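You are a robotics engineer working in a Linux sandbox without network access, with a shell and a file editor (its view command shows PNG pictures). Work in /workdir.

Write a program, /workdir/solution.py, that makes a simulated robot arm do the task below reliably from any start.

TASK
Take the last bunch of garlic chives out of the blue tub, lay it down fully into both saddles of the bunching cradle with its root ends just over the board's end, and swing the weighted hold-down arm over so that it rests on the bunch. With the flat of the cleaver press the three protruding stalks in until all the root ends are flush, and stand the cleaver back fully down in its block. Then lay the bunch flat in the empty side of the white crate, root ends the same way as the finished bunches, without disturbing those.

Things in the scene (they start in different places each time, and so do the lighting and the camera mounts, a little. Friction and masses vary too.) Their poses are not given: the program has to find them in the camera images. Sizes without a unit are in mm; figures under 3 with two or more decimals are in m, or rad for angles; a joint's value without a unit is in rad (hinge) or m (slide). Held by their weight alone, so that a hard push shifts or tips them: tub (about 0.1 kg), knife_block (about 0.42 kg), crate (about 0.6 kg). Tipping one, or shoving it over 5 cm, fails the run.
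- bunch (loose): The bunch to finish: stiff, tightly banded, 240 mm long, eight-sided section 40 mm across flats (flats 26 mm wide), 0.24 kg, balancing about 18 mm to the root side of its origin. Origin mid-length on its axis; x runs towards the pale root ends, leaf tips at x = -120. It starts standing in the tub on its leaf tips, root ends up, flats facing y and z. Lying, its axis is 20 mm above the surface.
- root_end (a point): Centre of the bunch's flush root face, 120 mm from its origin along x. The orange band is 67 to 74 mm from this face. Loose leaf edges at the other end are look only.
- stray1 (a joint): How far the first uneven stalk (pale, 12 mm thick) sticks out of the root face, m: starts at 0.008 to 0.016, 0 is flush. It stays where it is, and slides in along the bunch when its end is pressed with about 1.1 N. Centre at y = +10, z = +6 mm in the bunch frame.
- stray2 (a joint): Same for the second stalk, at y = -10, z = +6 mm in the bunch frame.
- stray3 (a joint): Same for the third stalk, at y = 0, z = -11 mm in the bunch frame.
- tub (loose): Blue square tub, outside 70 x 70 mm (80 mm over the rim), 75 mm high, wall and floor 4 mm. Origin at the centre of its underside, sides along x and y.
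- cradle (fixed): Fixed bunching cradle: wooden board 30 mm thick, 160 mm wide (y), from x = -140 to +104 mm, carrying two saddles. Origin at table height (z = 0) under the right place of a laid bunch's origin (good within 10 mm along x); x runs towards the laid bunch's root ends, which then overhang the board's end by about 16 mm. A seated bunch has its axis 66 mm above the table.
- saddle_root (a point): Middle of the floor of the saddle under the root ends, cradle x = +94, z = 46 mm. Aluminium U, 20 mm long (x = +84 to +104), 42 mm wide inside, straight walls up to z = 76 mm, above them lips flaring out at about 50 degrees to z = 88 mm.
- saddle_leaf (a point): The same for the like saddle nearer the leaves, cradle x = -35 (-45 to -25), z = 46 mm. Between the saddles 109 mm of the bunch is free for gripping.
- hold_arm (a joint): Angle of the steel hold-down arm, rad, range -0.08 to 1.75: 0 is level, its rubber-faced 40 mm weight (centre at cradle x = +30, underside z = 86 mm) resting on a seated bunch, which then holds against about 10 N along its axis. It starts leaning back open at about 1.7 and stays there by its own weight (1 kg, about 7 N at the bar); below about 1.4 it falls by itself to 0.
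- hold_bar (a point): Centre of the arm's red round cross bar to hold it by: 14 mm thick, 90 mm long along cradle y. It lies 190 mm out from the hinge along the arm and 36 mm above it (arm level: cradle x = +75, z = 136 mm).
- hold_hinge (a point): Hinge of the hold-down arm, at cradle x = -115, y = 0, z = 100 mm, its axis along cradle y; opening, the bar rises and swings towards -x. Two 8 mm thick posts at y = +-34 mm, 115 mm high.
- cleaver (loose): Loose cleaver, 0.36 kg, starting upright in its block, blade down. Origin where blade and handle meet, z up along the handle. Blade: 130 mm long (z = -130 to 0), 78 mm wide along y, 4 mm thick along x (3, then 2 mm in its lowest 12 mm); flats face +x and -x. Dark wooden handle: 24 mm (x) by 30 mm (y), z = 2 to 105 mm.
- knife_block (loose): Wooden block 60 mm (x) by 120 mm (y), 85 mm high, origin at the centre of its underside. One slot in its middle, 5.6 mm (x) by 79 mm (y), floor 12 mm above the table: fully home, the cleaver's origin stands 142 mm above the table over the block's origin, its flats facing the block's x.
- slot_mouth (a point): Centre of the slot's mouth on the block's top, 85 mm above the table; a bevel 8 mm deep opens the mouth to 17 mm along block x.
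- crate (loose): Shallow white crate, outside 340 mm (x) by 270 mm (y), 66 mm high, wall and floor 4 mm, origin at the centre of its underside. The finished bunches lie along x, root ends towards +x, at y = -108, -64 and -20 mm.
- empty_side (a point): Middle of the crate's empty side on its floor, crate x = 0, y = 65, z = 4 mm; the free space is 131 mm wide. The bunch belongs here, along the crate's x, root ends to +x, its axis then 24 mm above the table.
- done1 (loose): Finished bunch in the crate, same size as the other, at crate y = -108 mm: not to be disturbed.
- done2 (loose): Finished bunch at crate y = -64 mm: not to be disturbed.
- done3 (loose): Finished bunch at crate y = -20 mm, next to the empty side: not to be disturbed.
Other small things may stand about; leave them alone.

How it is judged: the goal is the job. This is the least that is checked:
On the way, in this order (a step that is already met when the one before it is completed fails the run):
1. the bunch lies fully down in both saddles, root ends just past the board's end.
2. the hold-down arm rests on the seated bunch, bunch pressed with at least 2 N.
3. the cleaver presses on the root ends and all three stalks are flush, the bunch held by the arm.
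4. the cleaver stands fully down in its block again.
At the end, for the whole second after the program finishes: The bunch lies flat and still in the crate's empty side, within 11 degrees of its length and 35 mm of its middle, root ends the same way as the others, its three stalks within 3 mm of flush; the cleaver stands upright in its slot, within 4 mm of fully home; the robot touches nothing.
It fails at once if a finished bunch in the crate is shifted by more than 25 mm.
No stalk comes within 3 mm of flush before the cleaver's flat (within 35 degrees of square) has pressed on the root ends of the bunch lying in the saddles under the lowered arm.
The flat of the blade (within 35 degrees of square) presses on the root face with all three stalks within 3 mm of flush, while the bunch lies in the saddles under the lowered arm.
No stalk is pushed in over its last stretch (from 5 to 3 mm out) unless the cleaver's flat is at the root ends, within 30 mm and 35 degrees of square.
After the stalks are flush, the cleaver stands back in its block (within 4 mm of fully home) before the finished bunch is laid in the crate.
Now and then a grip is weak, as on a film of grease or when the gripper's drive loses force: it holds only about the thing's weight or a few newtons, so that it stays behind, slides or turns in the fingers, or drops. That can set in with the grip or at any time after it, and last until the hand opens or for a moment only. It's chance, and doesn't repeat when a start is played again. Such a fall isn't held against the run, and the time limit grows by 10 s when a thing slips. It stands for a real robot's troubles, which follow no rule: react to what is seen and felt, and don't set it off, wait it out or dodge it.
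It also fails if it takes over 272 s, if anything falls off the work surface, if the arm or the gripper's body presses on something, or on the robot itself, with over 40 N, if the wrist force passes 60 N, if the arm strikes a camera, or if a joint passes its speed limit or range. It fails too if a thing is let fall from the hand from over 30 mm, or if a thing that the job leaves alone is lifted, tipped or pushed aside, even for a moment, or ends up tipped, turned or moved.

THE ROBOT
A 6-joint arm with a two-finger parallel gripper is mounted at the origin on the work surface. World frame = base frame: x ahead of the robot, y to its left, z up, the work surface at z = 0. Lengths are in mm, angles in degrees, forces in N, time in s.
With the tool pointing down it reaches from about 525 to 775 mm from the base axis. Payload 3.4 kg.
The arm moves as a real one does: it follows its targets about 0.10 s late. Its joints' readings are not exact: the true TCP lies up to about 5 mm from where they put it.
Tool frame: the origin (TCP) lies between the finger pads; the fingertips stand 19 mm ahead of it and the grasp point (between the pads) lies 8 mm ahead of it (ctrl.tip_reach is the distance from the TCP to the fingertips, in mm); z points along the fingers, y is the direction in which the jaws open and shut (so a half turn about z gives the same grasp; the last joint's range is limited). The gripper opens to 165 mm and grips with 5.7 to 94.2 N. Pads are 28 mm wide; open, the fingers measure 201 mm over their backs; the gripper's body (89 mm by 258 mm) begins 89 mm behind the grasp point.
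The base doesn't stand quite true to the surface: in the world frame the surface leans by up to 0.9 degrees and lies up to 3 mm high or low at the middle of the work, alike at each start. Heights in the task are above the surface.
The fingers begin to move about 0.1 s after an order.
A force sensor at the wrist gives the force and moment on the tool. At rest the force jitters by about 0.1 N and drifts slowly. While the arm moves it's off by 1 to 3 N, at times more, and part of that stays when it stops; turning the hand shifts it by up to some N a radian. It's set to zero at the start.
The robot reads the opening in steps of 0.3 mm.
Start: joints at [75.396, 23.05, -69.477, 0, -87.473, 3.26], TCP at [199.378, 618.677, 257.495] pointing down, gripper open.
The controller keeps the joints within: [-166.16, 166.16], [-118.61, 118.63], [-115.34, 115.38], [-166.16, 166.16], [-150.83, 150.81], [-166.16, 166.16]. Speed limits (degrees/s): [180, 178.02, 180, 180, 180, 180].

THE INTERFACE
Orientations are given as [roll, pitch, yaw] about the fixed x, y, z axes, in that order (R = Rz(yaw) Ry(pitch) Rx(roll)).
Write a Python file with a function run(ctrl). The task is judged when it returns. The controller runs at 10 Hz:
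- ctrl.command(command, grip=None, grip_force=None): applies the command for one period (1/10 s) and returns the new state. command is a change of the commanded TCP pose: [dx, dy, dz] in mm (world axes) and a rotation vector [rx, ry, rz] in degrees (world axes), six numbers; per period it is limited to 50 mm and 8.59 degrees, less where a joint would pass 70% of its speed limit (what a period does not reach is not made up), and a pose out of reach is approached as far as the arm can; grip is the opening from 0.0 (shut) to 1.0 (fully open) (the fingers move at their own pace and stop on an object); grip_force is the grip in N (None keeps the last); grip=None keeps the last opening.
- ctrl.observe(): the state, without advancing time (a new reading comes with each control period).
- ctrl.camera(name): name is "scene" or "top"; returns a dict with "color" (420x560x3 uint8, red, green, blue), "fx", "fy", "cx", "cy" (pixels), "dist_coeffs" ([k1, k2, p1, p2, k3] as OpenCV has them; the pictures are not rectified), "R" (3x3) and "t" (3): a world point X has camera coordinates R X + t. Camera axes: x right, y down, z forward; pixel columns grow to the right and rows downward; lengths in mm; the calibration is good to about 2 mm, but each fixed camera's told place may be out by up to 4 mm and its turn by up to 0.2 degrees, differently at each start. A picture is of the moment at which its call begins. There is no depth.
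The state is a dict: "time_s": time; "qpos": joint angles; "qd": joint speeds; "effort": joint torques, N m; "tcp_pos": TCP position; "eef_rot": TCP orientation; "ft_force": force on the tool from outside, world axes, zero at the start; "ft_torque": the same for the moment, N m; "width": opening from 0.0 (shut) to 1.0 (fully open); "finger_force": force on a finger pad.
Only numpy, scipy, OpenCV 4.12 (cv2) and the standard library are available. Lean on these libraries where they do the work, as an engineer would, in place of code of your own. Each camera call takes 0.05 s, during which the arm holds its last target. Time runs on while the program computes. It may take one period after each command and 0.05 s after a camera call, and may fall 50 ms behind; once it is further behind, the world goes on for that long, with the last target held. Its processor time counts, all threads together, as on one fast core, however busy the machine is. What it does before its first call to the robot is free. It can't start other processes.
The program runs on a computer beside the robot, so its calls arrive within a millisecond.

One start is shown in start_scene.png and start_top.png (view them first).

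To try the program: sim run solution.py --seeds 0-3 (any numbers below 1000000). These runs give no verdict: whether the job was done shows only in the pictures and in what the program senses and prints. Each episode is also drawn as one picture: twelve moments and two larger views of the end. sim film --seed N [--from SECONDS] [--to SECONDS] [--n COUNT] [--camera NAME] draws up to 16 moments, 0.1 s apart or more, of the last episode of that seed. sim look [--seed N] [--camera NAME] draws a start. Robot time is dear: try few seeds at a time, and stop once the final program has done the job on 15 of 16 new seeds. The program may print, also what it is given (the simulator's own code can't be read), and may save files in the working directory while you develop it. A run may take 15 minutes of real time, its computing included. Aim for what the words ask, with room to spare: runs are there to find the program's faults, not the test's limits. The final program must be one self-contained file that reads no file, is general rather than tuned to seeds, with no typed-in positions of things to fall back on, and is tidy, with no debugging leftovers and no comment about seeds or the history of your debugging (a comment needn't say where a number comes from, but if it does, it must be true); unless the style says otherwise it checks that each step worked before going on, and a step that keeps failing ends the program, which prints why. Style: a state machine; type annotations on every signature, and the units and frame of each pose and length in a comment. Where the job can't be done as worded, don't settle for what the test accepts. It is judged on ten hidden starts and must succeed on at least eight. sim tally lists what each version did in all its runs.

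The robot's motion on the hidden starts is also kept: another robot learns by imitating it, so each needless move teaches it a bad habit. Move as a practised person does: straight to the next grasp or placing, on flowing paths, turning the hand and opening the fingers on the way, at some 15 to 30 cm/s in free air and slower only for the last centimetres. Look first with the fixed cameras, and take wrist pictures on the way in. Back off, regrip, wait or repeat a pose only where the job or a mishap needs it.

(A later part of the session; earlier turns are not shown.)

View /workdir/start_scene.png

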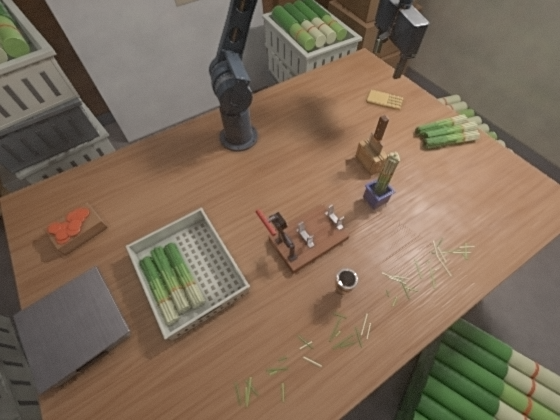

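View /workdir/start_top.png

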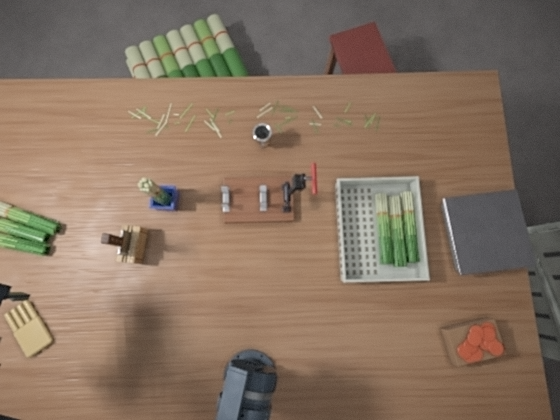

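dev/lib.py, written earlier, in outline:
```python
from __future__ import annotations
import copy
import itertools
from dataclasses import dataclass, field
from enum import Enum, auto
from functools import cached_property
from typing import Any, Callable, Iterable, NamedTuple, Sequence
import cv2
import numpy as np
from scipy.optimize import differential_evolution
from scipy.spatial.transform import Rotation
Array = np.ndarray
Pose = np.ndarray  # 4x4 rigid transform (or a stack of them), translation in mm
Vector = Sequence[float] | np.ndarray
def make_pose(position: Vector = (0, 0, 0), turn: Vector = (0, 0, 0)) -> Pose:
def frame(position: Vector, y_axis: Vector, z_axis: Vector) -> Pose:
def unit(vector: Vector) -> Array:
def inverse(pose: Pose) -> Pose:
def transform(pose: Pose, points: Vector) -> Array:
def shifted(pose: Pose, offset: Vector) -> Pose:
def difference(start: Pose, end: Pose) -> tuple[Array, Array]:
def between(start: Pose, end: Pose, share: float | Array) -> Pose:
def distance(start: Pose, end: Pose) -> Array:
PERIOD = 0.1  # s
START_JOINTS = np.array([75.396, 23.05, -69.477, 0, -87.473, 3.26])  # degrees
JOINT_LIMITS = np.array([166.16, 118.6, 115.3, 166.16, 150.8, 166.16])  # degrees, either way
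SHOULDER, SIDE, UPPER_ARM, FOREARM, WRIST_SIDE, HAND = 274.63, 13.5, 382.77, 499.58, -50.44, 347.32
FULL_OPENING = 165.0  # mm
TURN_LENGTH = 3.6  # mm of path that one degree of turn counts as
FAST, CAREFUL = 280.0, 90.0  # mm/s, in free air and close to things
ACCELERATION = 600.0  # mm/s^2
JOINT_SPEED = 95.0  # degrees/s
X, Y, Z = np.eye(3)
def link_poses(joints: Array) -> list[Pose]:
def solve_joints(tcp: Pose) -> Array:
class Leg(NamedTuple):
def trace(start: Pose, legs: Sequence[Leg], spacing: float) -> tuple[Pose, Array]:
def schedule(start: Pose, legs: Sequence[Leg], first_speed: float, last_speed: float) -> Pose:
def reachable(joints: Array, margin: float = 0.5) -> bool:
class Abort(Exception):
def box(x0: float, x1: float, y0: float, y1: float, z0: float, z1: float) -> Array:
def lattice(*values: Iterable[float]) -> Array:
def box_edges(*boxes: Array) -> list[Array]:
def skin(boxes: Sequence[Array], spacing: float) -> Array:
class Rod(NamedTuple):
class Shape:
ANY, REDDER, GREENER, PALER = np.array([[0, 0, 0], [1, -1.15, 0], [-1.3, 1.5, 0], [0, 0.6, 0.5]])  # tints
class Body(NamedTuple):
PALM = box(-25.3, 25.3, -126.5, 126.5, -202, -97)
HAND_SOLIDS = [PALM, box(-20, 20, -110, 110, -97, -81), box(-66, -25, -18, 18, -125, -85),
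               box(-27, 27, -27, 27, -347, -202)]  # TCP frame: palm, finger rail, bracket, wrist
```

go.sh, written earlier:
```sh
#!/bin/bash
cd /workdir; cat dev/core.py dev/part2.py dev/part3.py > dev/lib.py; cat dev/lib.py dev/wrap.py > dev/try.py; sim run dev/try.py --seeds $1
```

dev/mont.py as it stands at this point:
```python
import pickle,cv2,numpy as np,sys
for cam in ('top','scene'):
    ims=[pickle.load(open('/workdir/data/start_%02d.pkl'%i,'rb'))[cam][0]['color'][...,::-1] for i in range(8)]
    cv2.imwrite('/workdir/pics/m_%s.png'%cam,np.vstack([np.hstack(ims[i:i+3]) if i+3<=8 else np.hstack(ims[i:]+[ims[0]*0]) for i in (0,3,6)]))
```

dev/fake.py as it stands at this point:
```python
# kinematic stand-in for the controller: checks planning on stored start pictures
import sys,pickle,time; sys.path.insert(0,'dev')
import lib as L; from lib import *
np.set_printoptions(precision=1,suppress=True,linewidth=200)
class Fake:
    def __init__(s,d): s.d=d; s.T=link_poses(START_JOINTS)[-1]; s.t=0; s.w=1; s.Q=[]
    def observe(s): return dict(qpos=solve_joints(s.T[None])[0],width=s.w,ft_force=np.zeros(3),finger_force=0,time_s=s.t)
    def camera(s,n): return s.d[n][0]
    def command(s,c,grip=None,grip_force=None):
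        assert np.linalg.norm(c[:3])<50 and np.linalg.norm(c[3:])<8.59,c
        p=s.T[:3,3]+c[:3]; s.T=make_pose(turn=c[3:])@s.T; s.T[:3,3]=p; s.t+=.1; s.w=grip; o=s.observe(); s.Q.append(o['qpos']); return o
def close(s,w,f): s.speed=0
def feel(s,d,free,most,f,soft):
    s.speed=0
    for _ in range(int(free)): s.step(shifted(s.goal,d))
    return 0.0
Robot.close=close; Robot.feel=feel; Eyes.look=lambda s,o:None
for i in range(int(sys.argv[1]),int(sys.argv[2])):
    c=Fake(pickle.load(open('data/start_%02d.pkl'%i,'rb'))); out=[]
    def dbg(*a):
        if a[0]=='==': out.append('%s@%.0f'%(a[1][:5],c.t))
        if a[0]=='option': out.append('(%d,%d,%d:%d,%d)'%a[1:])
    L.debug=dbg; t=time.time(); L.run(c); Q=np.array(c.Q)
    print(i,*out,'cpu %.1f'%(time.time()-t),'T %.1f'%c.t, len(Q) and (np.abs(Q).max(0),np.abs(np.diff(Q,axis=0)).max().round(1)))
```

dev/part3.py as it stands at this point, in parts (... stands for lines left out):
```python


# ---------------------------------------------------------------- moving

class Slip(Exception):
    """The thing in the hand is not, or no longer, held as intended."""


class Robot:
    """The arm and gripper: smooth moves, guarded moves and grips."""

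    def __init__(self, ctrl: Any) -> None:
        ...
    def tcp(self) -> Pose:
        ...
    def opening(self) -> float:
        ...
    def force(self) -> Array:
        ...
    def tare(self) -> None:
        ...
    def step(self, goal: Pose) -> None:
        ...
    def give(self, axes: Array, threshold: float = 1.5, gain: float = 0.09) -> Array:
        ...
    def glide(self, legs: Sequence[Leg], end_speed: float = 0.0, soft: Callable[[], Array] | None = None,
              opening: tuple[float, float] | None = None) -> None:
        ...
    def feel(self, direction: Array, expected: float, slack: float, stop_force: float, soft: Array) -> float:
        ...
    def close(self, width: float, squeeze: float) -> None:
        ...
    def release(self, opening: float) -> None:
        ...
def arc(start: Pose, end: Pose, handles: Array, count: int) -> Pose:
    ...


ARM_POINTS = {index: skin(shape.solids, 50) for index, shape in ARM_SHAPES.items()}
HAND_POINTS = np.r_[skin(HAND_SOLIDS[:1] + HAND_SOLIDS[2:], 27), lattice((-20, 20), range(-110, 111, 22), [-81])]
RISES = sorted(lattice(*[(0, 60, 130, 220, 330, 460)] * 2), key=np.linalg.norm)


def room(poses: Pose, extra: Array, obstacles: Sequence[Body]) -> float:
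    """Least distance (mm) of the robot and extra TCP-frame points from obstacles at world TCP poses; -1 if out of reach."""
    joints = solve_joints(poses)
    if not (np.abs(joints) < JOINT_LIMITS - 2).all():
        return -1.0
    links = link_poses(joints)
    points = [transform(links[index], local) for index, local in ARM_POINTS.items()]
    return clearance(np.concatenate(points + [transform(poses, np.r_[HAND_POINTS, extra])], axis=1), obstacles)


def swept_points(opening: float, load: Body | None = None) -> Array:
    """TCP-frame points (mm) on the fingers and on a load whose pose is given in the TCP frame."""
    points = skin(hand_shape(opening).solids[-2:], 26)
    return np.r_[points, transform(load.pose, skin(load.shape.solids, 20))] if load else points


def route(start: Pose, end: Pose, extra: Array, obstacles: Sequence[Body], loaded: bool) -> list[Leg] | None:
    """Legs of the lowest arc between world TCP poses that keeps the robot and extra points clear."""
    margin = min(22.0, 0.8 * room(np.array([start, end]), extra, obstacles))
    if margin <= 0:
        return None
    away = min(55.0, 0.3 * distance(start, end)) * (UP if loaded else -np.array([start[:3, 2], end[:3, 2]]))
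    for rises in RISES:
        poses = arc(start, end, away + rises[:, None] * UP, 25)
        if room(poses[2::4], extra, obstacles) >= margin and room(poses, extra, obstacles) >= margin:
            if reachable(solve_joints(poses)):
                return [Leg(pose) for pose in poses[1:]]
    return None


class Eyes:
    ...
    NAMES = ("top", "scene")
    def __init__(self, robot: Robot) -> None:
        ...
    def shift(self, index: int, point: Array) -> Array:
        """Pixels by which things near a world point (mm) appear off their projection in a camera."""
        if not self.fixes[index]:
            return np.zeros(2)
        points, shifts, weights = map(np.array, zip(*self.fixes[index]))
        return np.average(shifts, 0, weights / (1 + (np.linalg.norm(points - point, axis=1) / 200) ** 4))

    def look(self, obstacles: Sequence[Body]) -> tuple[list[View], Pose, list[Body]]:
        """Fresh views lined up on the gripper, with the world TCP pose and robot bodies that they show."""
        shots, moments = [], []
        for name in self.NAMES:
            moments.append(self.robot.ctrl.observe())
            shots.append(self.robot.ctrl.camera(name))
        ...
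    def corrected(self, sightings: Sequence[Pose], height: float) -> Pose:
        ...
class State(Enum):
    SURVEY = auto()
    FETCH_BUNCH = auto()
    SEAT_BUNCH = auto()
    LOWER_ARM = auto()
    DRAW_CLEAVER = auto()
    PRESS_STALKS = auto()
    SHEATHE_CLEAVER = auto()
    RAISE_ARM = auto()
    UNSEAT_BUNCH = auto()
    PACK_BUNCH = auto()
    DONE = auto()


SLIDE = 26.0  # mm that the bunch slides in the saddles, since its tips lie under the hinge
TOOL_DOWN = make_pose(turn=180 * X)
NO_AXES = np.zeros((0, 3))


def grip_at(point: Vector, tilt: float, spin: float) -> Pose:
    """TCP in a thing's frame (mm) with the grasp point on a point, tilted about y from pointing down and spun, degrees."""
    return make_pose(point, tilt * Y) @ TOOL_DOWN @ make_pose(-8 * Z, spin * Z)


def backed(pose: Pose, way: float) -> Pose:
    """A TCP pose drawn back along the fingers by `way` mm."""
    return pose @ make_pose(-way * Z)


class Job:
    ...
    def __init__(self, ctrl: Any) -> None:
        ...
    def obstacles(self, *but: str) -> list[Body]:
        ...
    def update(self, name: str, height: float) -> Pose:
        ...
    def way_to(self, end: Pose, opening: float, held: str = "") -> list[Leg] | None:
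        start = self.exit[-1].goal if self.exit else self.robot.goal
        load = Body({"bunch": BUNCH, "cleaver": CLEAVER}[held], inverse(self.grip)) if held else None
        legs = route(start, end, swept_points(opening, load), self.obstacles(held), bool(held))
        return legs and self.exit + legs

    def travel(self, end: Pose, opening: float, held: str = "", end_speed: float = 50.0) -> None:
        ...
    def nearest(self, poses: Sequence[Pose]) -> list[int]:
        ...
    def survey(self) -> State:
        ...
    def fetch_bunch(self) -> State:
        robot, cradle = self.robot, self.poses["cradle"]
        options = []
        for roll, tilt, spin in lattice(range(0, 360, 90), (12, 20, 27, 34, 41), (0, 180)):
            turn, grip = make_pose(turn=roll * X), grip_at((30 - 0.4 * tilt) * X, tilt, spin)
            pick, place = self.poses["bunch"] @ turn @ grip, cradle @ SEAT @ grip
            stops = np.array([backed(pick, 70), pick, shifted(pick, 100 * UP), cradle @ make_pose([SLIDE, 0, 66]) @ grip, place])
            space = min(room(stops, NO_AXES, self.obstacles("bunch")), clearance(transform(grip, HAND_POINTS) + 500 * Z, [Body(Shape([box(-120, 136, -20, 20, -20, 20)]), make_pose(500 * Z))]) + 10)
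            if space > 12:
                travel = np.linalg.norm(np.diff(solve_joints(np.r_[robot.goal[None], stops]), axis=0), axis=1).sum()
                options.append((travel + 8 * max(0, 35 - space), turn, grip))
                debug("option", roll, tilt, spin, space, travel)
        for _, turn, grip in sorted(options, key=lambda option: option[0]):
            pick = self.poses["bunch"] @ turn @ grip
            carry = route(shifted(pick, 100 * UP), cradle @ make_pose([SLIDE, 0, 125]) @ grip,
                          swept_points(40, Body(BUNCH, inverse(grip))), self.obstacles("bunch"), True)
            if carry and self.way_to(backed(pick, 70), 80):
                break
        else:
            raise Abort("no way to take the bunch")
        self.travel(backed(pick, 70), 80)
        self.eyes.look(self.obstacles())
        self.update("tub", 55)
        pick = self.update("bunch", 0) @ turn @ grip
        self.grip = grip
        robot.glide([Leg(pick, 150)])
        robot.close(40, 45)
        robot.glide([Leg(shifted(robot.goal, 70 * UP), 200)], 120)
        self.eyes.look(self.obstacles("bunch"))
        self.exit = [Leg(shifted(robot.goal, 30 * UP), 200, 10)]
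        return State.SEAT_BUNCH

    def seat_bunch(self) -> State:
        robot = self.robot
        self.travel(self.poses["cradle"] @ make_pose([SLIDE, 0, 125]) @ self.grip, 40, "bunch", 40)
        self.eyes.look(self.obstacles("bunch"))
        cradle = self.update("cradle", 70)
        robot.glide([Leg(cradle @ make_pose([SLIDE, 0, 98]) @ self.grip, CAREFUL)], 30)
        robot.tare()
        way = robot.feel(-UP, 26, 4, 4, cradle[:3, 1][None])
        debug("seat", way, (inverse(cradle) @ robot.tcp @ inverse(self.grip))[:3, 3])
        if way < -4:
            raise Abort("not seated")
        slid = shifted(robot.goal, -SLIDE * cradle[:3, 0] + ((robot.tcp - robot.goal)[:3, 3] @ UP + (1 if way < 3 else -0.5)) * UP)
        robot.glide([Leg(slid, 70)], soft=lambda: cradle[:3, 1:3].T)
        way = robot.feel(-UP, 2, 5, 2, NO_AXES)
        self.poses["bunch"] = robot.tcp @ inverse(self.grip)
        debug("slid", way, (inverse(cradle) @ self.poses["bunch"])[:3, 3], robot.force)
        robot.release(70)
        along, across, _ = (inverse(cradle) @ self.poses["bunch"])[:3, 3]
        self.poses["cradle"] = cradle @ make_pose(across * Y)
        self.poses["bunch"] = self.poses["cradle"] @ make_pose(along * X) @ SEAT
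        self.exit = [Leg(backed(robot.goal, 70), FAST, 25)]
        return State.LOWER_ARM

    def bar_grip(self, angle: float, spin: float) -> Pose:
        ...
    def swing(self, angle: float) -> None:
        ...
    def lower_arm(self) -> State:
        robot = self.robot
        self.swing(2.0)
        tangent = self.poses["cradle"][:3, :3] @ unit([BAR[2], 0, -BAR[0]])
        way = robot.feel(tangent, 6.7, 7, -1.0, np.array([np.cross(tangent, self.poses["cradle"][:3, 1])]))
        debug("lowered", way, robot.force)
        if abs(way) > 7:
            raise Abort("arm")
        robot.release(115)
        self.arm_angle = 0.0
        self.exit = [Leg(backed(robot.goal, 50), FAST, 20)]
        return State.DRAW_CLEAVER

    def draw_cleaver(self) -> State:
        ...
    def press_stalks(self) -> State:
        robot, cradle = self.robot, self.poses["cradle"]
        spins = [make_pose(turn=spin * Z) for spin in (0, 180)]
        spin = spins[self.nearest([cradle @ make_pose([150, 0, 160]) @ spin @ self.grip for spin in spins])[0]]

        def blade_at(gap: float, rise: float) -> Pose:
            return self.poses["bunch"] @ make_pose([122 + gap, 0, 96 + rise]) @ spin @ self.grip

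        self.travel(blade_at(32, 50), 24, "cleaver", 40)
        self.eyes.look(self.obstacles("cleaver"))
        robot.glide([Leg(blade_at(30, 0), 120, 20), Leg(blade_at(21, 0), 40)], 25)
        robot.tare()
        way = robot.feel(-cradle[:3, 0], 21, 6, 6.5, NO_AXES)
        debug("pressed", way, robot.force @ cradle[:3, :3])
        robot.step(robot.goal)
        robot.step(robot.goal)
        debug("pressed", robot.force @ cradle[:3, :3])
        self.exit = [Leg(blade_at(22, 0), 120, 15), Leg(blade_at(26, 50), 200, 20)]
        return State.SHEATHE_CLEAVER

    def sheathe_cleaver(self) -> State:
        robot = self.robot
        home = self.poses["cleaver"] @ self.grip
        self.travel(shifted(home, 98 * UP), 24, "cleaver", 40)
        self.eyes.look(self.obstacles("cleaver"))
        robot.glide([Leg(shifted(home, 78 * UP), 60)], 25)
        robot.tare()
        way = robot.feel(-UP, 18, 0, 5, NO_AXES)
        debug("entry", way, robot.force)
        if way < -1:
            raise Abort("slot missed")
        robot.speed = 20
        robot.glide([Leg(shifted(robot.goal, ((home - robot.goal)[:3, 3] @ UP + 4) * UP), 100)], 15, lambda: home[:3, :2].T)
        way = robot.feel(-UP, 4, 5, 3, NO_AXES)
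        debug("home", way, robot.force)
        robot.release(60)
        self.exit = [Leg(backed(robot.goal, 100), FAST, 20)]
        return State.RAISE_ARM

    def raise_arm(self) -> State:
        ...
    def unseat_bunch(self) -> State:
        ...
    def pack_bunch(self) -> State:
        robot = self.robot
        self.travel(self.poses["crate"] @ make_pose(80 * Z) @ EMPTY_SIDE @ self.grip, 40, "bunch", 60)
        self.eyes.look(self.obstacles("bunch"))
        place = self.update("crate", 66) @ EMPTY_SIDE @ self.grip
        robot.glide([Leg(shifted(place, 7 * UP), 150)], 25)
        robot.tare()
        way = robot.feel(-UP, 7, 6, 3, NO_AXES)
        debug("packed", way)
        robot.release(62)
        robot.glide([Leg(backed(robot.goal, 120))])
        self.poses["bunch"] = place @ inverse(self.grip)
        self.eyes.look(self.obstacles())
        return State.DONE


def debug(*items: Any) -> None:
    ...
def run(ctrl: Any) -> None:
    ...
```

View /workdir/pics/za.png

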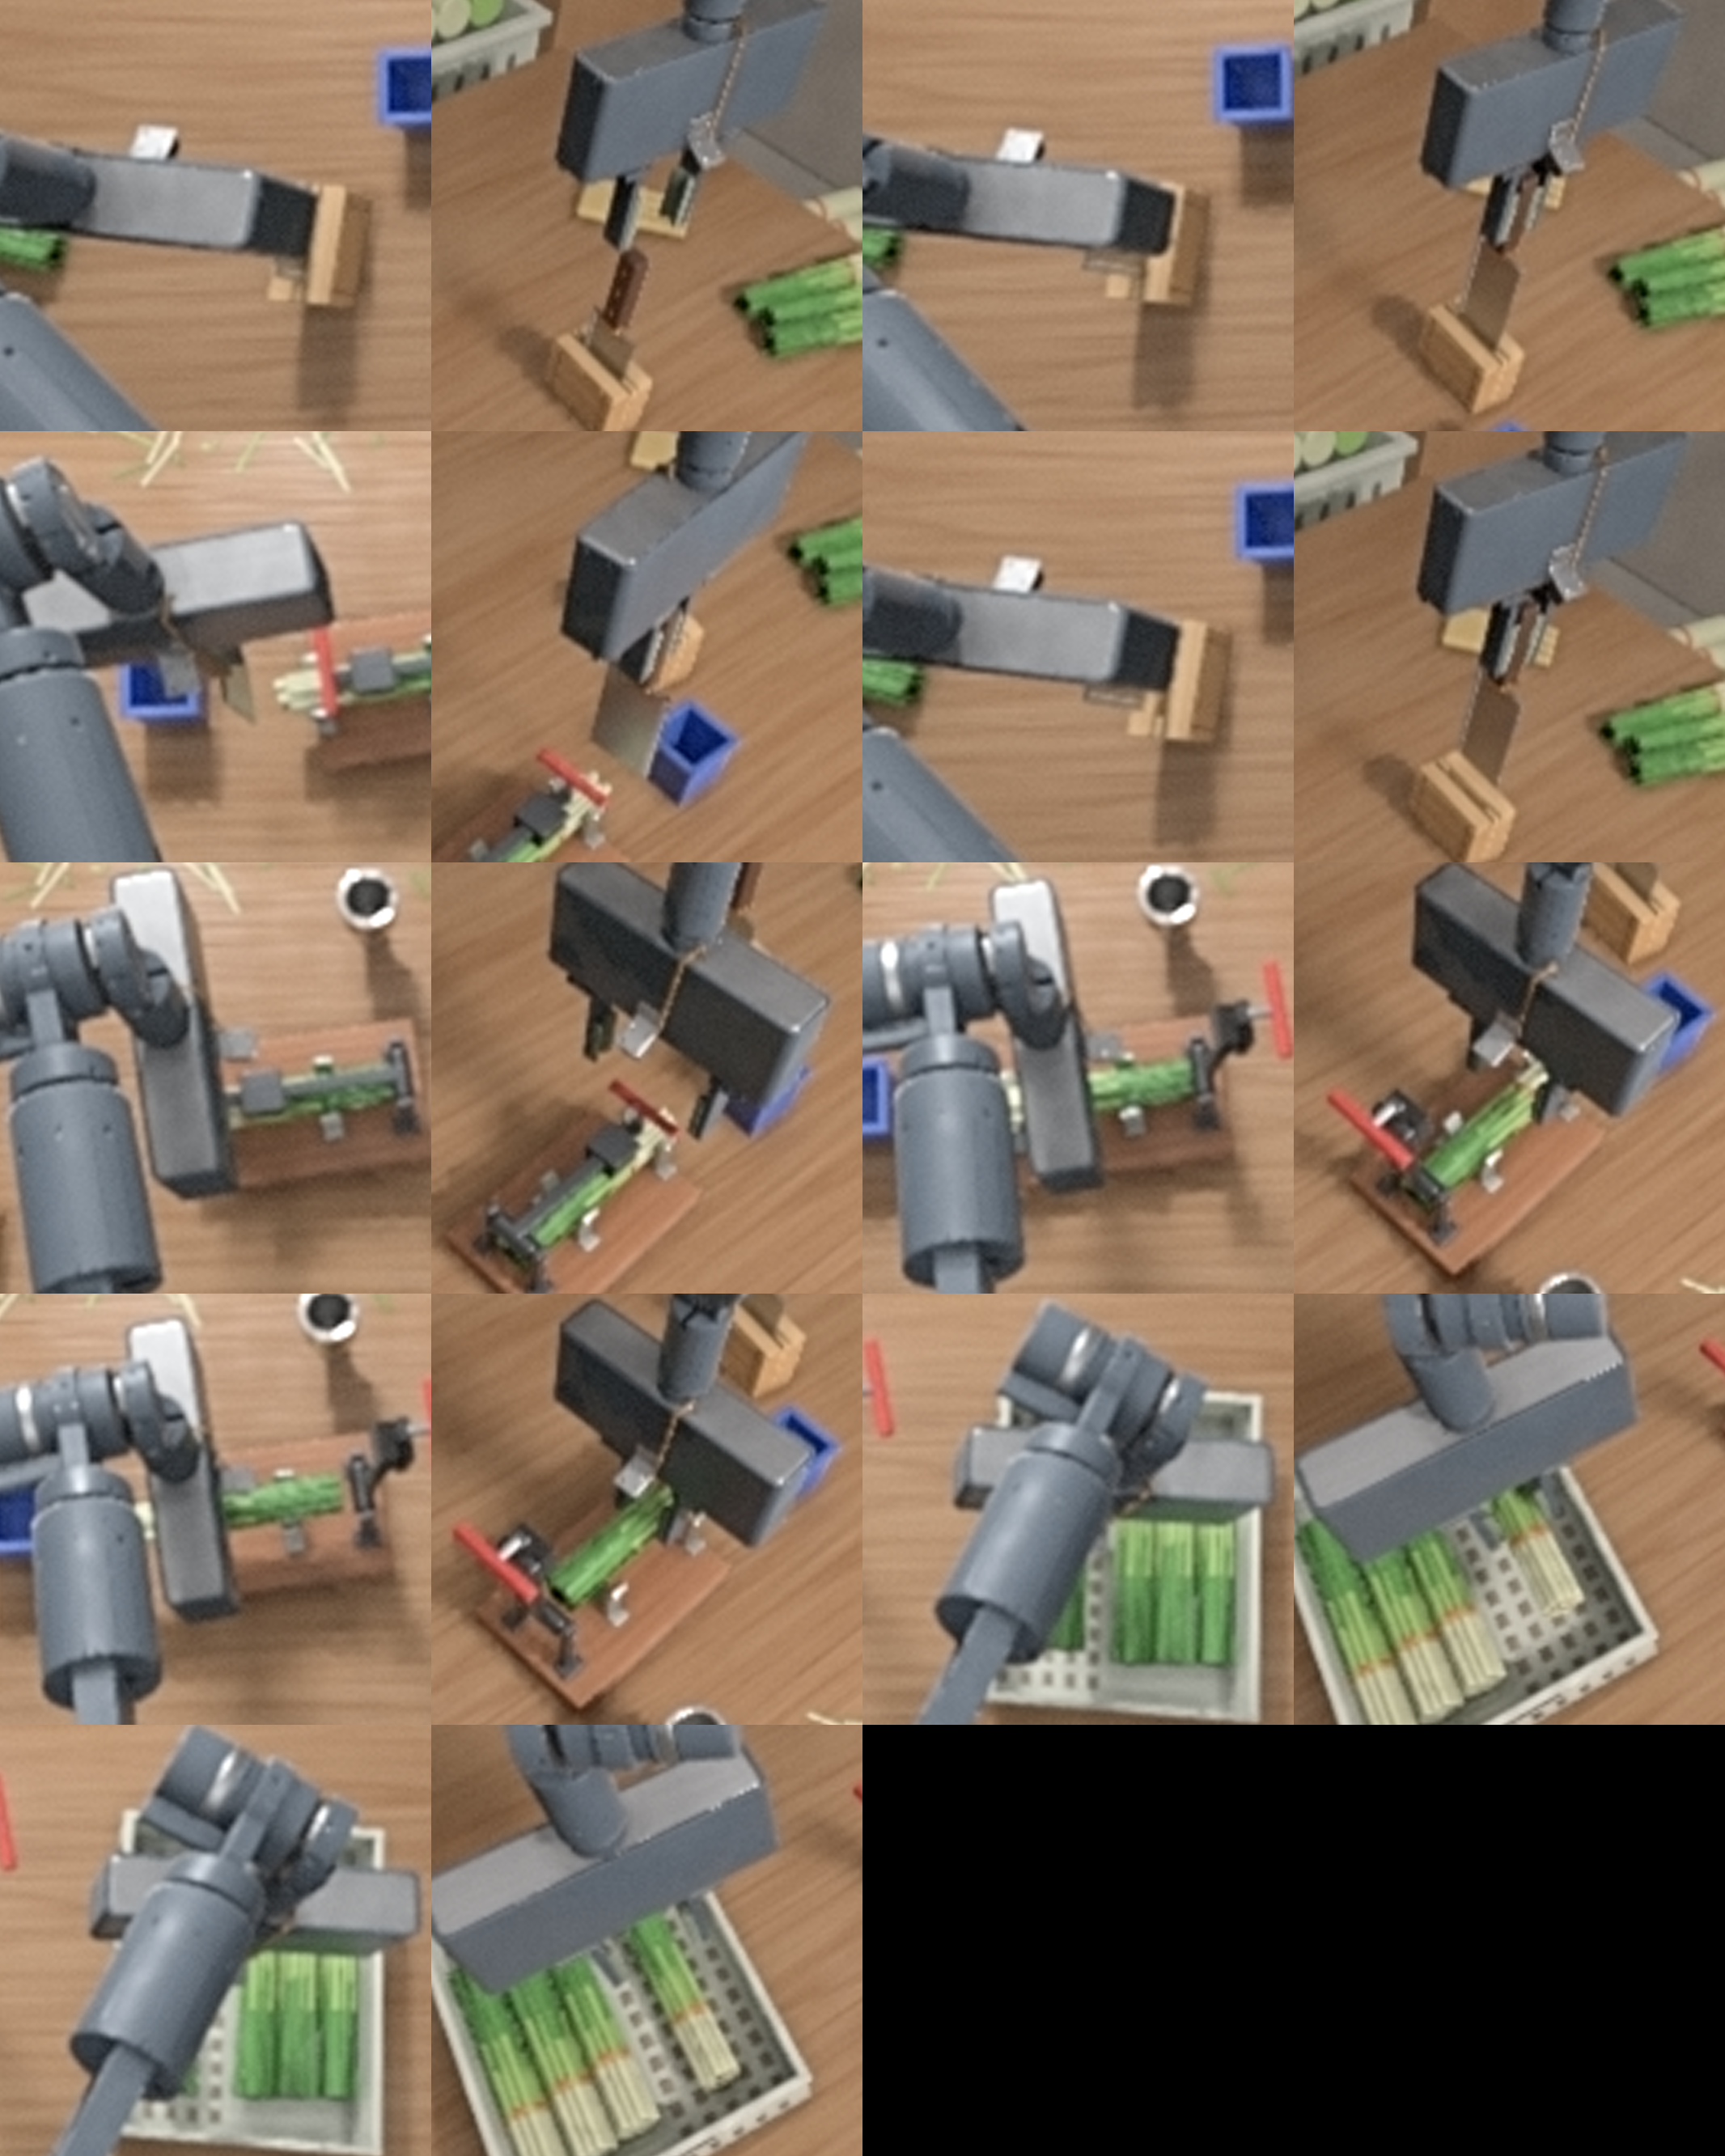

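```bash
cd /workdir; cat > dev/t3.py <<'E'
import sys,pickle,time; sys.path.insert(0,'dev')
import lib as L; from lib import *
np.set_printoptions(precision=0,suppress=True,linewidth=200)
for i in (8,5,10):
    d=pickle.load(open('data/start_%02d.pkl'%i,'rb')); f={k:between(*v,.5) for k,v in find_things([View(d[c][0]) for c in('top','scene')]).items()}
    ob=[Body(TUB,f['tub']),Body(CRADLE,f['cradle']),Body(LOADED_BLOCK,f['block']),Body(HOLD_ARM,f['cradle']@hold_arm_pose(100))]
    for roll in (90,180,270):
      for tilt in (0,12,20,27,34,41,48):
        grip=grip_at((30-.4*tilt)*X,tilt,180); pick=f['bunch']@make_pose(turn=roll*X)@grip
        st=np.array([backed(pick,70),pick,shifted(pick,100*UP),f['cradle']@make_pose([26,0,66])@grip])
        print(i,roll,tilt,np.array([room(s[None],NO_AXES,ob) for s in st]),solve_joints(st)[:2].ravel())
E
python3 dev/t3.py
```

```text
8 90 0 [-1. -1. -1. 70.] [ -11.   22. -134.   96.  -87.   24.   -0.   23. -131.  106.  -83.   24.]
8 90 12 [-1. -1. -1. 63.] [  -9.    4. -137.   89.  -75.   40.    2.    9. -134.   99.  -69.   37.]
8 90 20 [-1. -1. -1. 55.] [  -5.   -6. -137.   83.  -67.   52.    5.    2. -133.   91.  -60.   48.]
8 90 27 [-1. -1. -1. 47.] [   0.  -12. -135.   75.  -61.   65.    9.   -3. -132.   83.  -53.   60.]
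8 90 34 [-1. -1. -1. 23.] [   6.  -16. -133.   65.  -56.   78.   14.   -6. -130.   72.  -47.   73.]
8 90 41 [-1. -1. -1. 12.] [  13.  -18. -129.   54.  -53.   92.   19.   -8. -127.   60.  -44.   87.]
8 90 48 [-1. -1. -1.  6.] [  19.  -17. -125.   43.  -52.  105.   24.   -8. -124.   47.  -43.  102.]
8 180 0 [-1.  0.  0. 70.] [  nan   nan   nan   nan   nan   nan   19.   72.  -40.   62. -137.   55.]
8 180 12 [ 0.  0. 20. 63.] [  17.   76.  -23.   58. -139.   59.   20.   65.  -45.   52. -130.   49.]
8 180 20 [ 0.  0. 41. 55.] [  18.   69.  -31.   49. -134.   53.   21.   59.  -50.   46. -125.   46.]
8 180 27 [ 0.  0. 61. 47.] [  19.   62.  -37.   43. -129.   49.   22.   55.  -54.   41. -120.   44.]
8 180 34 [ 0.  4. 79. 23.] [  21.   56.  -44.   37. -123.   47.   23.   50.  -58.   36. -115.   43.]
8 180 41 [23. 21. 96. 12.] [  22.   49.  -50.   33. -118.   45.   25.   45.  -63.   32. -109.   43.]
8 180 48 [ 47.  43. 100.   6.] [  24.   43.  -56.   28. -112.   45.   27.   39.  -68.   28. -104.   43.]
8 270 0 [-1. -1. -1. 70.] [nan nan nan nan nan nan nan nan nan nan nan nan]
8 270 12 [-1. -1. -1. 63.] [  nan   nan   nan   nan   nan   nan   54.   85.  -18.  -37. -149.  -36.]
8 270 20 [ -1.  97. 100.  55.] [  nan   nan   nan   nan   nan   nan   54.   76.  -28.  -28. -141.  -29.]
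8 270 27 [ -1. 100. 100.  47.] [  nan   nan   nan   nan   nan   nan   54.   69.  -36.  -24. -135.  -25.]
8 270 34 [ -1. 100. 100.  23.] [  nan   nan   nan   nan   nan   nan   54.   62.  -43.  -20. -128.  -23.]
8 270 41 [100. 100. 100.  12.] [  54.   66.  -28.  -19. -132.  -25.   53.   55.  -50.  -17. -120.  -21.]
8 270 48 [100. 100. 100.   6.] [  54.   56.  -40.  -15. -123.  -22.   53.   49.  -57.  -15. -113.  -21.]
5 90 0 [-1. -1. -1. 70.] [ -11.   21. -135.   97.  -87.   23.    1.   23. -132.  107.  -82.   23.]
5 90 12 [-1. -1. -1. 63.] [  -8.    3. -138.   90.  -74.   40.    3.    9. -135.  100.  -68.   36.]
5 90 20 [-1. -1. -1. 55.] [  -3.   -7. -138.   84.  -66.   53.    7.    1. -134.   93.  -59.   48.]
5 90 27 [-1. -1. -1. 49.] [   2.  -14. -136.   75.  -60.   66.   11.   -4. -133.   84.  -52.   60.]
5 90 34 [-1. -1. -1. 38.] [   8.  -17. -134.   65.  -55.   79.   15.   -7. -131.   73.  -46.   73.]
5 90 41 [-1. -1. -1. 16.] [  14.  -19. -130.   54.  -52.   93.   21.   -9. -128.   60.  -42.   89.]
5 90 48 [-1. -1. -1.  0.] [  21.  -18. -126.   42.  -51.  107.   26.   -8. -125.   46.  -41.  104.]
5 180 0 [ 0.  0.  0. 70.] [  16.   85.  -16.   73. -144.   69.   19.   72.  -42.   62. -136.   54.]
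5 180 12 [ 0.  0. 21. 63.] [  17.   75.  -26.   58. -138.   58.   20.   64.  -47.   52. -130.   49.]
5 180 20 [ 0.  0. 47. 55.] [  18.   68.  -32.   49. -133.   53.   21.   59.  -51.   46. -124.   46.]
5 180 27 [ 0.  0. 69. 49.] [  19.   61.  -39.   43. -128.   50.   22.   54.  -55.   41. -119.   45.]
5 180 34 [14.  9. 89. 38.] [  21.   55.  -45.   38. -122.   47.   24.   49.  -59.   37. -114.   44.]
5 180 41 [ 34.  32. 100.  16.] [  23.   48.  -51.   33. -117.   46.   25.   44.  -63.   33. -109.   44.]
5 180 48 [ 59.  58. 100.   0.] [  25.   42.  -57.   29. -111.   46.   27.   39.  -68.   29. -103.   44.]
5 270 0 [-1. -1. -1. 70.] [nan nan nan nan nan nan nan nan nan nan nan nan]
5 270 12 [-1. -1. -1. 63.] [nan nan nan nan nan nan nan nan nan nan nan nan]
5 270 20 [ -1. 100.  -1.  55.] [  nan   nan   nan   nan   nan   nan   55.   77.  -26.  -28. -143.  -28.]
5 270 27 [ -1. 100. 100.  49.] [  nan   nan   nan   nan   nan   nan   54.   70.  -34.  -23. -135.  -24.]
5 270 34 [ -1. 100. 100.  38.] [  nan   nan   nan   nan   nan   nan   54.   63.  -42.  -19. -128.  -22.]
5 270 41 [100. 100. 100.  16.] [  55.   67.  -26.  -19. -133.  -24.   54.   56.  -49.  -17. -121.  -21.]
5 270 48 [100. 100. 100.   0.] [  54.   57.  -39.  -15. -124.  -22.   53.   49.  -57.  -14. -114.  -20.]
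10 90 0 [-1. -1. -1. 70.] [  -7.   28. -121.   86.  -92.   30.    2.   29. -121.   94.  -87.   30.]
10 90 12 [-1. -1. -1. 63.] [  -5.   14. -124.   81.  -82.   41.    4.   17. -123.   88.  -76.   40.]
10 90 20 [-1. -1. -1. 55.] [  -2.    6. -124.   75.  -76.   51.    7.   11. -123.   82.  -69.   49.]
10 90 27 [-1. -1. -1. 43.] [   2.    0. -124.   69.  -71.   60.   10.    6. -123.   75.  -63.   57.]
10 90 34 [-1. -1. -1. 23.] [   6.   -4. -122.   62.  -67.   70.   14.    2. -122.   67.  -59.   67.]
10 90 41 [-1. -1. -1.  8.] [  12.   -7. -120.   54.  -63.   80.   19.    0. -120.   58.  -55.   78.]
10 90 48 [ -1.  -1. 100.   0.] [  18.   -8. -118.   45.  -61.   91.   23.   -1. -118.   48.  -53.   89.]
10 180 0 [-1.  1. -1. 70.] [  nan   nan   nan   nan   nan   nan   26.   82.  -23.   64. -147.   61.]
10 180 12 [-1.  2. 22. 63.] [  nan   nan   nan   nan   nan   nan   27.   73.  -31.   50. -140.   50.]
10 180 20 [-1. 10. 48. 55.] [  nan   nan   nan   nan   nan   nan   28.   67.  -37.   42. -134.   44.]
10 180 27 [ 0. 18. 70. 43.] [  26.   75.  -15.   43. -140.   51.   29.   62.  -42.   37. -128.   41.]
10 180 34 [14. 28. 90. 23.] [  28.   65.  -28.   35. -133.   44.   30.   56.  -48.   32. -122.   39.]
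10 180 41 [ 35.  42. 100.   8.] [  29.   57.  -38.   29. -126.   41.   31.   50.  -54.   28. -116.   37.]
10 180 48 [ 60.  63. 100.   0.] [  31.   49.  -46.   24. -118.   39.   33.   44.  -60.   24. -109.   37.]
10 270 0 [ -1.  16. 100.  70.] [  nan   nan   nan   nan   nan   nan   61.   85.  -28.  -51. -146.  -46.]
10 270 12 [ -1.  91. 100.  63.] [  nan   nan   nan   nan   nan   nan   61.   76.  -35.  -40. -139.  -37.]
10 270 20 [ -1.  99. 100.  55.] [  nan   nan   nan   nan   nan   nan   61.   69.  -41.  -34. -133.  -33.]
10 270 27 [100. 100. 100.  43.] [  62.   80.  -14.  -36. -141.  -41.   61.   63.  -46.  -30. -127.  -31.]
10 270 34 [100. 100. 100.  23.] [  62.   68.  -29.  -29. -132.  -34.   60.   57.  -52.  -26. -121.  -29.]
10 270 41 [100. 100. 100.   8.] [  61.   59.  -40.  -24. -125.  -31.   59.   52.  -57.  -23. -115.  -28.]
10 270 48 [100. 100. 100.   0.] [  60.   51.  -49.  -20. -118.  -30.   58.   46.  -63.  -20. -109.  -28.]
```

```bash
cd /workdir; python3 - <<'E'
s=open('dev/part3.py').read()
a=s.index('    def feel(');b=s.index('    def close(')
s=s[:a]+'''    def feel(self, direction: Array, quick: float, most: float, stop_force: float, soft: Array = NO_AXES) -> bool:
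        """Creep along a world direction; whether something pushed back with stop_force (N) within `most` mm.

        The first `quick` mm go faster. With `soft` world axes to yield along, the hand first tries to work
        its way past what it touches there.
        """
        start, self.speed, patience = self.goal, 0.0, 12 if len(soft) else 0
        while True:
            way, push = (self.goal - start)[:3, 3] @ direction, -self.force @ direction
            if push > stop_force:
                if not patience or way > quick:
                    return True
                patience, stride = patience - 1, 0.05 * (stop_force + 3 - push)
            elif way >= most - 0.01:
                return False
            else:
                stride = min(np.clip(0.45 * (quick - way), 1.0, 3.0), most - way)
            self.step(shifted(self.goal, stride * direction + self.give(soft)))

'''+s[b:]
s=s.replace("NO_AXES = np.zeros((0, 3))\n","").replace("class Slip(","NO_AXES = np.zeros((0, 3))\n\n\nclass Slip(")
s=s.replace("obstacles: Sequence[Body], loaded: bool)","obstacles: Sequence[Body])").replace("(UP if loaded else -np.array([start[:3, 2], end[:3, 2]]))","UP").replace(", bool(held))",")").replace('self.obstacles("bunch"), True)','self.obstacles("bunch"))')
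s=s.replace("return pose @ make_pose(-way * Z)","return shifted(pose, way * UP)")
s=s.replace('''        way = robot.feel(-UP, 26, 4, 4, cradle[:3, 1][None])''','''        way = robot.feel(-UP, 26, 29, 4, cradle[:3, 1][None])''').replace("if way < -4:","if (inverse(cradle) @ robot.tcp @ inverse(self.grip))[2, 3] > 73:")
s=s.replace("((robot.tcp - robot.goal)[:3, 3] @ UP + (1 if way < 3 else -0.5)) * UP","(2.5 if way else 0) * UP").replace("robot.feel(-UP, 2, 5, 2, NO_AXES)","robot.feel(-UP, 0, 10, 3)")
s=s.replace("robot.feel(tangent, 6.7, 7, -1.0,","robot.feel(tangent, 7, 20, -1.0,").replace("if abs(way) > 7:","if not way:").replace("self.swing(2.0)","self.swing(1.5)")
s=s.replace("robot.feel(-cradle[:3, 0], 21, 6, 6.5, NO_AXES)","robot.feel(-cradle[:3, 0], 22, 32, 6.5)").replace("blade_at(21, 0), 40","blade_at(24, 0), 40")
s=s.replace("robot.feel(-UP, 18, 0, 5, NO_AXES)","robot.feel(-UP, 17, 19, 5)").replace("if way < -1:","if way:")
s=s.replace("robot.feel(-UP, 4, 5, 3, NO_AXES)","robot.feel(-UP, 2, 10, 3)").replace("robot.feel(-UP, 7, 6, 3, NO_AXES)","robot.feel(-UP, 6, 14, 3)")
s=s.replace('debug("pressed", way,','debug("pressed", way, (inverse(blade_at(0, 0)) @ robot.tcp)[:3, 3],')
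s=s.replace("(12, 20, 27, 34, 41)","(20, 27, 34, 40)")
open('dev/part3.py','w').write(s)
s=open('dev/fake.py').read()
s=s.replace("def feel(s,d,free,most,f,soft):","def feel(s,d,free,most,f,soft=0):").replace("range(int(free))","range(int(most if most-free<4 else free+2))").replace("return 0.0","return most-free>4")
s=s.replace("if a[0]=='option': out.append('(%d,%d,%d:%d,%d)'%a[1:])","if a[0]=='option': out.append('%d/%d:%d'%(a[1],a[2],a[4]))")
open('dev/fake.py','w').write(s)
E
cat dev/core.py dev/part2.py dev/part3.py > dev/lib.py; python3 dev/fake.py 0 20 | cut -c1-330 | sed 's/SEAT.*cpu/cpu/'; time dev/go.sh 2-7
```

```text
0 SURVE@0 FETCH@0 90/20:20 90/20:20 90/27:29 90/27:29 90/34:28 90/34:28 90/40:12 90/40:12 270/20:56 270/20:46 270/27:50 270/27:37 270/34:28 270/34:28 270/40:12 270/40:12 cpu 1.8 T 48.5 (array([ 75.4,  63.3,  94.6,  40.1, 133.2, 127.4]), np.float64(6.8))
1 SURVE@0 FETCH@0 90/27:27 90/27:27 90/34:42 90/34:28 90/40:34 90/40:18 270/20:17 270/20:17 270/27:19 270/27:19 270/34:19 270/34:19 270/40:19 270/40:18 cpu 1.8 T 51.4 (array([ 75.3,  31.2,  95.3,  53.4, 101.5, 125.4]), np.float64(6.0))
2 SURVE@0 FETCH@0 90/20:41 90/20:41 90/27:50 90/27:37 90/34:42 90/34:28 90/40:35 90/40:18 cpu 1.7 T 49.5 (array([ 75.2,  31.7,  96.7,  69.2, 100.7, 156. ]), np.float64(6.0))
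3 SURVE@0 FETCH@0 270/20:56 270/20:46 270/27:50 270/27:37 270/34:42 270/34:28 270/40:33 270/40:18 cpu 1.8 T 48.1 (array([ 75.4,  55.1,  99.8,  41.1, 125.6, 155.9]), np.float64(5.8))
4 SURVE@0 FETCH@0 90/20:18 90/20:18 90/27:19 90/27:19 270/20:56 270/20:46 270/27:32 270/27:32 cpu 1.8 T 48.4 (array([ 75.4,  60.1,  90.3,  47.8, 129.2, 150.3]), np.float64(5.9))
5 SURVE@0 FETCH@0 180/40:18 180/40:18 270/27:50 270/27:37 270/34:38 270/34:28 270/40:18 270/40:18 cpu 1.7 T 47.5 (array([ 75.4,  69.8,  91.4,  28.5, 146.2, 141.1]), np.float64(6.0))
6 SURVE@0 FETCH@0 90/20:29 90/20:29 90/27:50 90/27:37 90/34:42 90/34:28 90/40:35 90/40:18 cpu 1.7 T 49.5 (array([ 75.2,  35.1,  94.6,  60.9, 105. , 152.5]), np.float64(5.7))
7 SURVE@0 FETCH@0 90/20:37 90/20:37 90/27:49 90/27:37 90/34:42 90/34:28 90/40:34 90/40:18 cpu 1.7 T 48.9 (array([ 75.2,  39.5,  93.4,  59.8, 106.8, 145.2]), np.float64(5.7))
8 SURVE@0 FETCH@0 270/20:56 270/20:46 270/27:47 270/27:37 270/34:22 270/34:22 cpu 1.8 T 47.2 (array([ 75.4,  68.9,  96.3,  32.9, 146. , 144.3]), np.float64(6.6))
9 SURVE@0 FETCH@0 90/20:56 90/20:46 90/27:50 90/27:37 90/34:42 90/34:28 90/40:35 90/40:18 cpu 1.8 T 51.5 (array([ 75.3,  33.2, 101.7,  58.7, 104.3, 118.1]), np.float64(6.0))
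10 SURVE@0 FETCH@0 180/27:17 180/27:17 180/34:22 180/34:22 180/40:12 180/40:12 270/20:56 270/20:46 270/27:43 270/27:37 270/34:22 270/34:22 270/40:12 270/40:12 cpu 1.8 T 48.5 (array([ 75.4,  63.4,  89.8,  34.4, 137.7, 149.5]), np.float64(5.8))
11 SURVE@0 FETCH@0 270/20:56 270/20:46 270/27:50 270/27:37 270/34:40 270/34:28 270/40:22 270/40:18 cpu 1.9 T 48.5 (array([ 75.4,  48.2,  98.8,  45.7, 119.6, 140. ]), np.float64(6.2))
12 SURVE@0 FETCH@0 90/20:40 90/20:46 90/27:48 90/27:37 90/34:42 90/34:28 90/40:35 90/40:18 270/20:31 270/20:31 270/27:31 270/27:31 270/34:31 270/34:28 270/40:32 270/40:18 cpu 1.8 T 49.2 (array([ 75.2,  45.8,  96.1,  58.6, 109.9, 151.4]), np.float64(5.7))
13 SURVE@0 FETCH@0 270/20:56 270/20:46 270/27:50 270/27:37 270/34:28 270/34:28 cpu 1.8 T 47.5 (array([ 75.4,  55. ,  90.3,  45.3, 121.8, 139. ]), np.float64(6.1))
14 SURVE@0 FETCH@0 90/20:35 90/20:35 90/27:50 90/27:37 90/34:42 90/34:28 90/40:35 90/40:18 270/27:34 270/27:34 270/34:41 270/34:28 270/40:35 270/40:18 cpu 1.9 T 50.0 (array([ 75.2,  31.5,  94.6,  66. , 100.9, 151. ]), np.float64(5.9))
15 SURVE@0 FETCH@0 180/20:14 180/20:14 180/27:21 180/27:21 180/34:29 180/34:28 180/40:12 180/40:12 270/20:56 270/20:46 270/27:50 270/27:37 270/34:29 270/34:28 270/40:12 270/40:12 cpu 1.9 T 48.0 (array([ 75.4,  61.9,  91.8,  33.7, 134. , 152.6]), np.float64(5.
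16 SURVE@0 FETCH@0 90/20:30 90/20:30 90/27:46 90/27:37 90/34:42 90/34:28 90/40:35 90/40:18 cpu 1.9 T 50.3 (array([ 75.2,  29.1, 101.6,  73.8, 103.7, 145.3]), np.float64(6.4))
17 SURVE@0 FETCH@0 90/20:42 90/20:42 90/27:50 90/27:37 90/34:42 90/34:28 90/40:35 90/40:18 cpu 1.9 T 49.8 (array([ 75.3,  36.7,  92.9,  59.9, 106.2, 150.9]), np.float64(5.7))
18 SURVE@0 FETCH@0 90/27:28 90/27:28 90/34:42 90/34:28 90/40:35 90/40:18 270/20:19 270/20:19 270/27:22 270/27:22 270/34:22 270/34:22 270/40:22 270/40:18 cpu 1.8 T 49.5 (array([ 75.3,  38. ,  94.7,  53.4, 101.5, 156.3]), np.float64(5.5))
19 SURVE@0 FETCH@0 90/20:23 90/20:23 90/27:50 90/27:37 90/34:42 90/34:28 90/40:35 90/40:18 cpu 1.8 T 49.5 (array([ 75.2,  31.4,  95. ,  68.9, 100.4, 150.2]), np.float64(5.9))
seed 2: ran (53.56 s, 1.76 s of it while the program computed)
  peaks (forces smoothed over 0.04 s; joint_speed as a share of its limit): {'wrist_N': 27.91, 'joint_speed': 0.33}
  printed:
      0.0 == SURVEY
      0.0 == FETCH_BUNCH
      7.0 close 39.8 44.9 [0.2 0.1 0.4]
      7.6 == SEAT_BUNCH
     12.0 seat False [26.  -0.  69.5]
     12.6 slid True [ 1.5 -0.1 67.7] [ 0.1  1.3 10.1]
     12.8 == LOWER_ARM
     16.0 close 89.8 35.0 [-4.9  0.2  2.8]
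     16.0 bar offset [0.1 0.9 0.1] [-0.  -0.1  0. ]
     18.4 swung [-1.2 -1.2 -1.6] [ 0.5 -6.4 -5.1]
     19.8 lowered True [-1.  -0.2 10.9]
     20.0 == DRAW_CLEAVER
     24.2 close 23.6 79.8 [-0.   0.9 -0.8]
     25.5 == PRESS_STALKS
     29.6 pressed True [-0.2  1.8 -0. ] [7.1 0.6 0.4]
     29.8 pressed [8.8 0.8 0. ]
     29.8 == SHEATHE_CLEAVER
     33.4 entry False [-0.1 -1.7  1. ]
     34.7 home True [-1.6 -2.5  7.3]
     34.9 == RAISE_ARM
     39.0 close 89.8 35.0 [-0.6  1.   0.9]
     39.0 bar offset [ 0.2 -0.3  0. ] [-0.2 -0.1  0. ]
     41.4 swung [ 3.4 -0.6  4.5] [ 1.3 -6.6 -2.9]
     41.6 == UNSEAT_BUNCH
     45.0 close 39.8 44.9 [ 0.8 -0.1 -0. ]
     45.8 == PACK_BUNCH
     50.9 packed True
    log 102396
seed 3: ran (13.82 s, 1.82 s of it while the program computed)
  peaks (forces smoothed over 0.04 s; joint_speed as a share of its limit): {'wrist_N': 6.8, 'joint_speed': 0.34}
  printed:
      0.0 == SURVEY
      0.0 == FETCH_BUNCH
      5.6 close 39.8 45.0 [-0.2  0.4  1.3]
      6.2 == SEAT_BUNCH
     12.5 seat True [26.   0.8 75.9]
    Stopped in SEAT_BUNCH: not seated
    log 75381
seed 4: ran (53.47 s, 1.87 s of it while the program computed)
  peaks (forces smoothed over 0.04 s; joint_speed as a share of its limit): {'wrist_N': 27.87, 'joint_speed': 0.34}
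  printed:
      0.0 == SURVEY
      0.0 == FETCH_BUNCH
      5.6 close 40.1 44.6 [0.3 0.  1.9]
      6.2 == SEAT_BUNCH
     12.2 seat False [25.8  1.  69.5]
     13.7 slid True [-0.1  1.2 63.2] [-6.3  2.7 17.4]
     13.9 == LOWER_ARM
     17.1 close 89.5 35.0 [-0.8  2.2  1.2]
     17.1 bar offset [ 0.3  1.6 -0.2] [-0.1  1.   0. ]
     19.5 swung [-1.2 -1.5 -2. ] [ 1.1 -7.1 -5.3]
     21.0 lowered True [ 1.4 -0.3  7.7]
     21.2 == DRAW_CLEAVER
     25.1 close 23.6 79.7 [-0.8 -0.1  4.3]
     26.4 == PRESS_STALKS
     30.1 pressed True [-0.2  1.6  0.1] [ 7.3  0.5 -0.2]
     30.3 pressed [ 6.8  0.3 -0.3]
     30.3 == SHEATHE_CLEAVER
     33.5 entry False [-0.7  0.5  0.5]
     34.9 home True [ 0.3 -1.   9.1]
     35.1 == RAISE_ARM
     39.0 close 89.5 35.0 [-0.8  0.1  1.3]
     39.0 bar offset [-0.  -0.5 -0. ] [-0.2  0.9 -0. ]
     41.4 swung [3.3 0.1 5.2] [ 1.3 -6.5 -3.4]
     41.6 == UNSEAT_BUNCH
     44.9 close 39.8 44.9 [ 0.1  0.2 -1.4]
     45.7 == PACK_BUNCH
     50.8 packed True
    log 78686
seed 5: stopped at 3.50 s: the arm or the gripper's body pressed on something with over 40 N (3.5 s, 1.77 s of it while the program computed)
  peaks (forces smoothed over 0.04 s; joint_speed as a share of its limit): {'wrist_N': 50.21, 'joint_speed': 0.29}
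  printed:
      0.0 == SURVEY
      0.0 == FETCH_BUNCH
    log 83227
seed 6: ran (13.37 s, 1.77 s of it while the program computed)
  peaks (forces smoothed over 0.04 s; joint_speed as a share of its limit): {'wrist_N': 12.03, 'joint_speed': 0.32}
  printed:
      0.0 == SURVEY
      0.0 == FETCH_BUNCH
      6.9 close 39.8 45.0 [-0.3  0.4  2. ]
      7.5 == SEAT_BUNCH
     12.1 seat True [25.4 -0.1 85.4]
    Stopped in SEAT_BUNCH: not seated
    log 100120
seed 7: ran (53.02 s, 1.72 s of it while the program computed)
  peaks (forces smoothed over 0.04 s; joint_speed as a share of its limit): {'wrist_N': 25.64, 'joint_speed': 0.31}
  printed:
      0.0 == SURVEY
      0.0 == FETCH_BUNCH
      6.8 close 39.8 44.9 [ 0.  -0.7  2.2]
      7.4 == SEAT_BUNCH
     11.7 seat False [25.8  0.5 69.5]
     12.3 slid True [ 2.   0.5 67. ] [-1.2  3.  10.1]
     12.5 == LOWER_ARM
     15.7 close 89.8 35.0 [-3.1 -1.2  2.2]
     15.7 bar offset [0.1 1.7 0.1] [-0.   0.5  0. ]
     18.1 swung [-1.  -1.6 -1.4] [ 0.7 -7.7 -5. ]
     19.6 lowered True [ 2.3 -3.   9.2]
     19.8 == DRAW_CLEAVER
     23.8 close 23.6 79.3 [ 0.1 -0.4  0.5]
     25.1 == PRESS_STALKS
     29.1 pressed True [ 0.   2.2 -0. ] [ 8.3  0.8 -0.7]
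     29.3 pressed [ 8.   0.3 -1. ]
     29.3 == SHEATHE_CLEAVER
     32.8 entry False [-0.3 -0.3  0.2]
     34.2 home True [-0.8 -2.1  7.9]
     34.4 == RAISE_ARM
     38.4 close 89.5 35.0 [-0.5  0.8  2.5]
     38.4 bar offset [ 0.2 -0.6 -0. ] [0.  0.5 0. ]
     40.8 swung [3.6 0.1 5.3] [ 1.2 -6.2 -3.5]
     41.0 == UNSEAT_BUNCH
     44.4 close 39.8 44.9 [-0.2 -0.2  1.1]
     45.2 == PACK_BUNCH
     50.3 packed True
    log 81043
seed 2 drawn, picture: /workdir/pics/film_34_2.png
seed 3 drawn, picture: /workdir/pics/film_34_3.png
seed 4 drawn, picture: /workdir/pics/film_34_4.png
seed 5 drawn, picture: /workdir/pics/film_34_5.png
seed 6 drawn, picture: /workdir/pics/film_34_6.png
seed 7 drawn, picture: /workdir/pics/film_34_7.png
6 run

real	0m45.301s
user	0m0.028s
sys	0m0.004s
```

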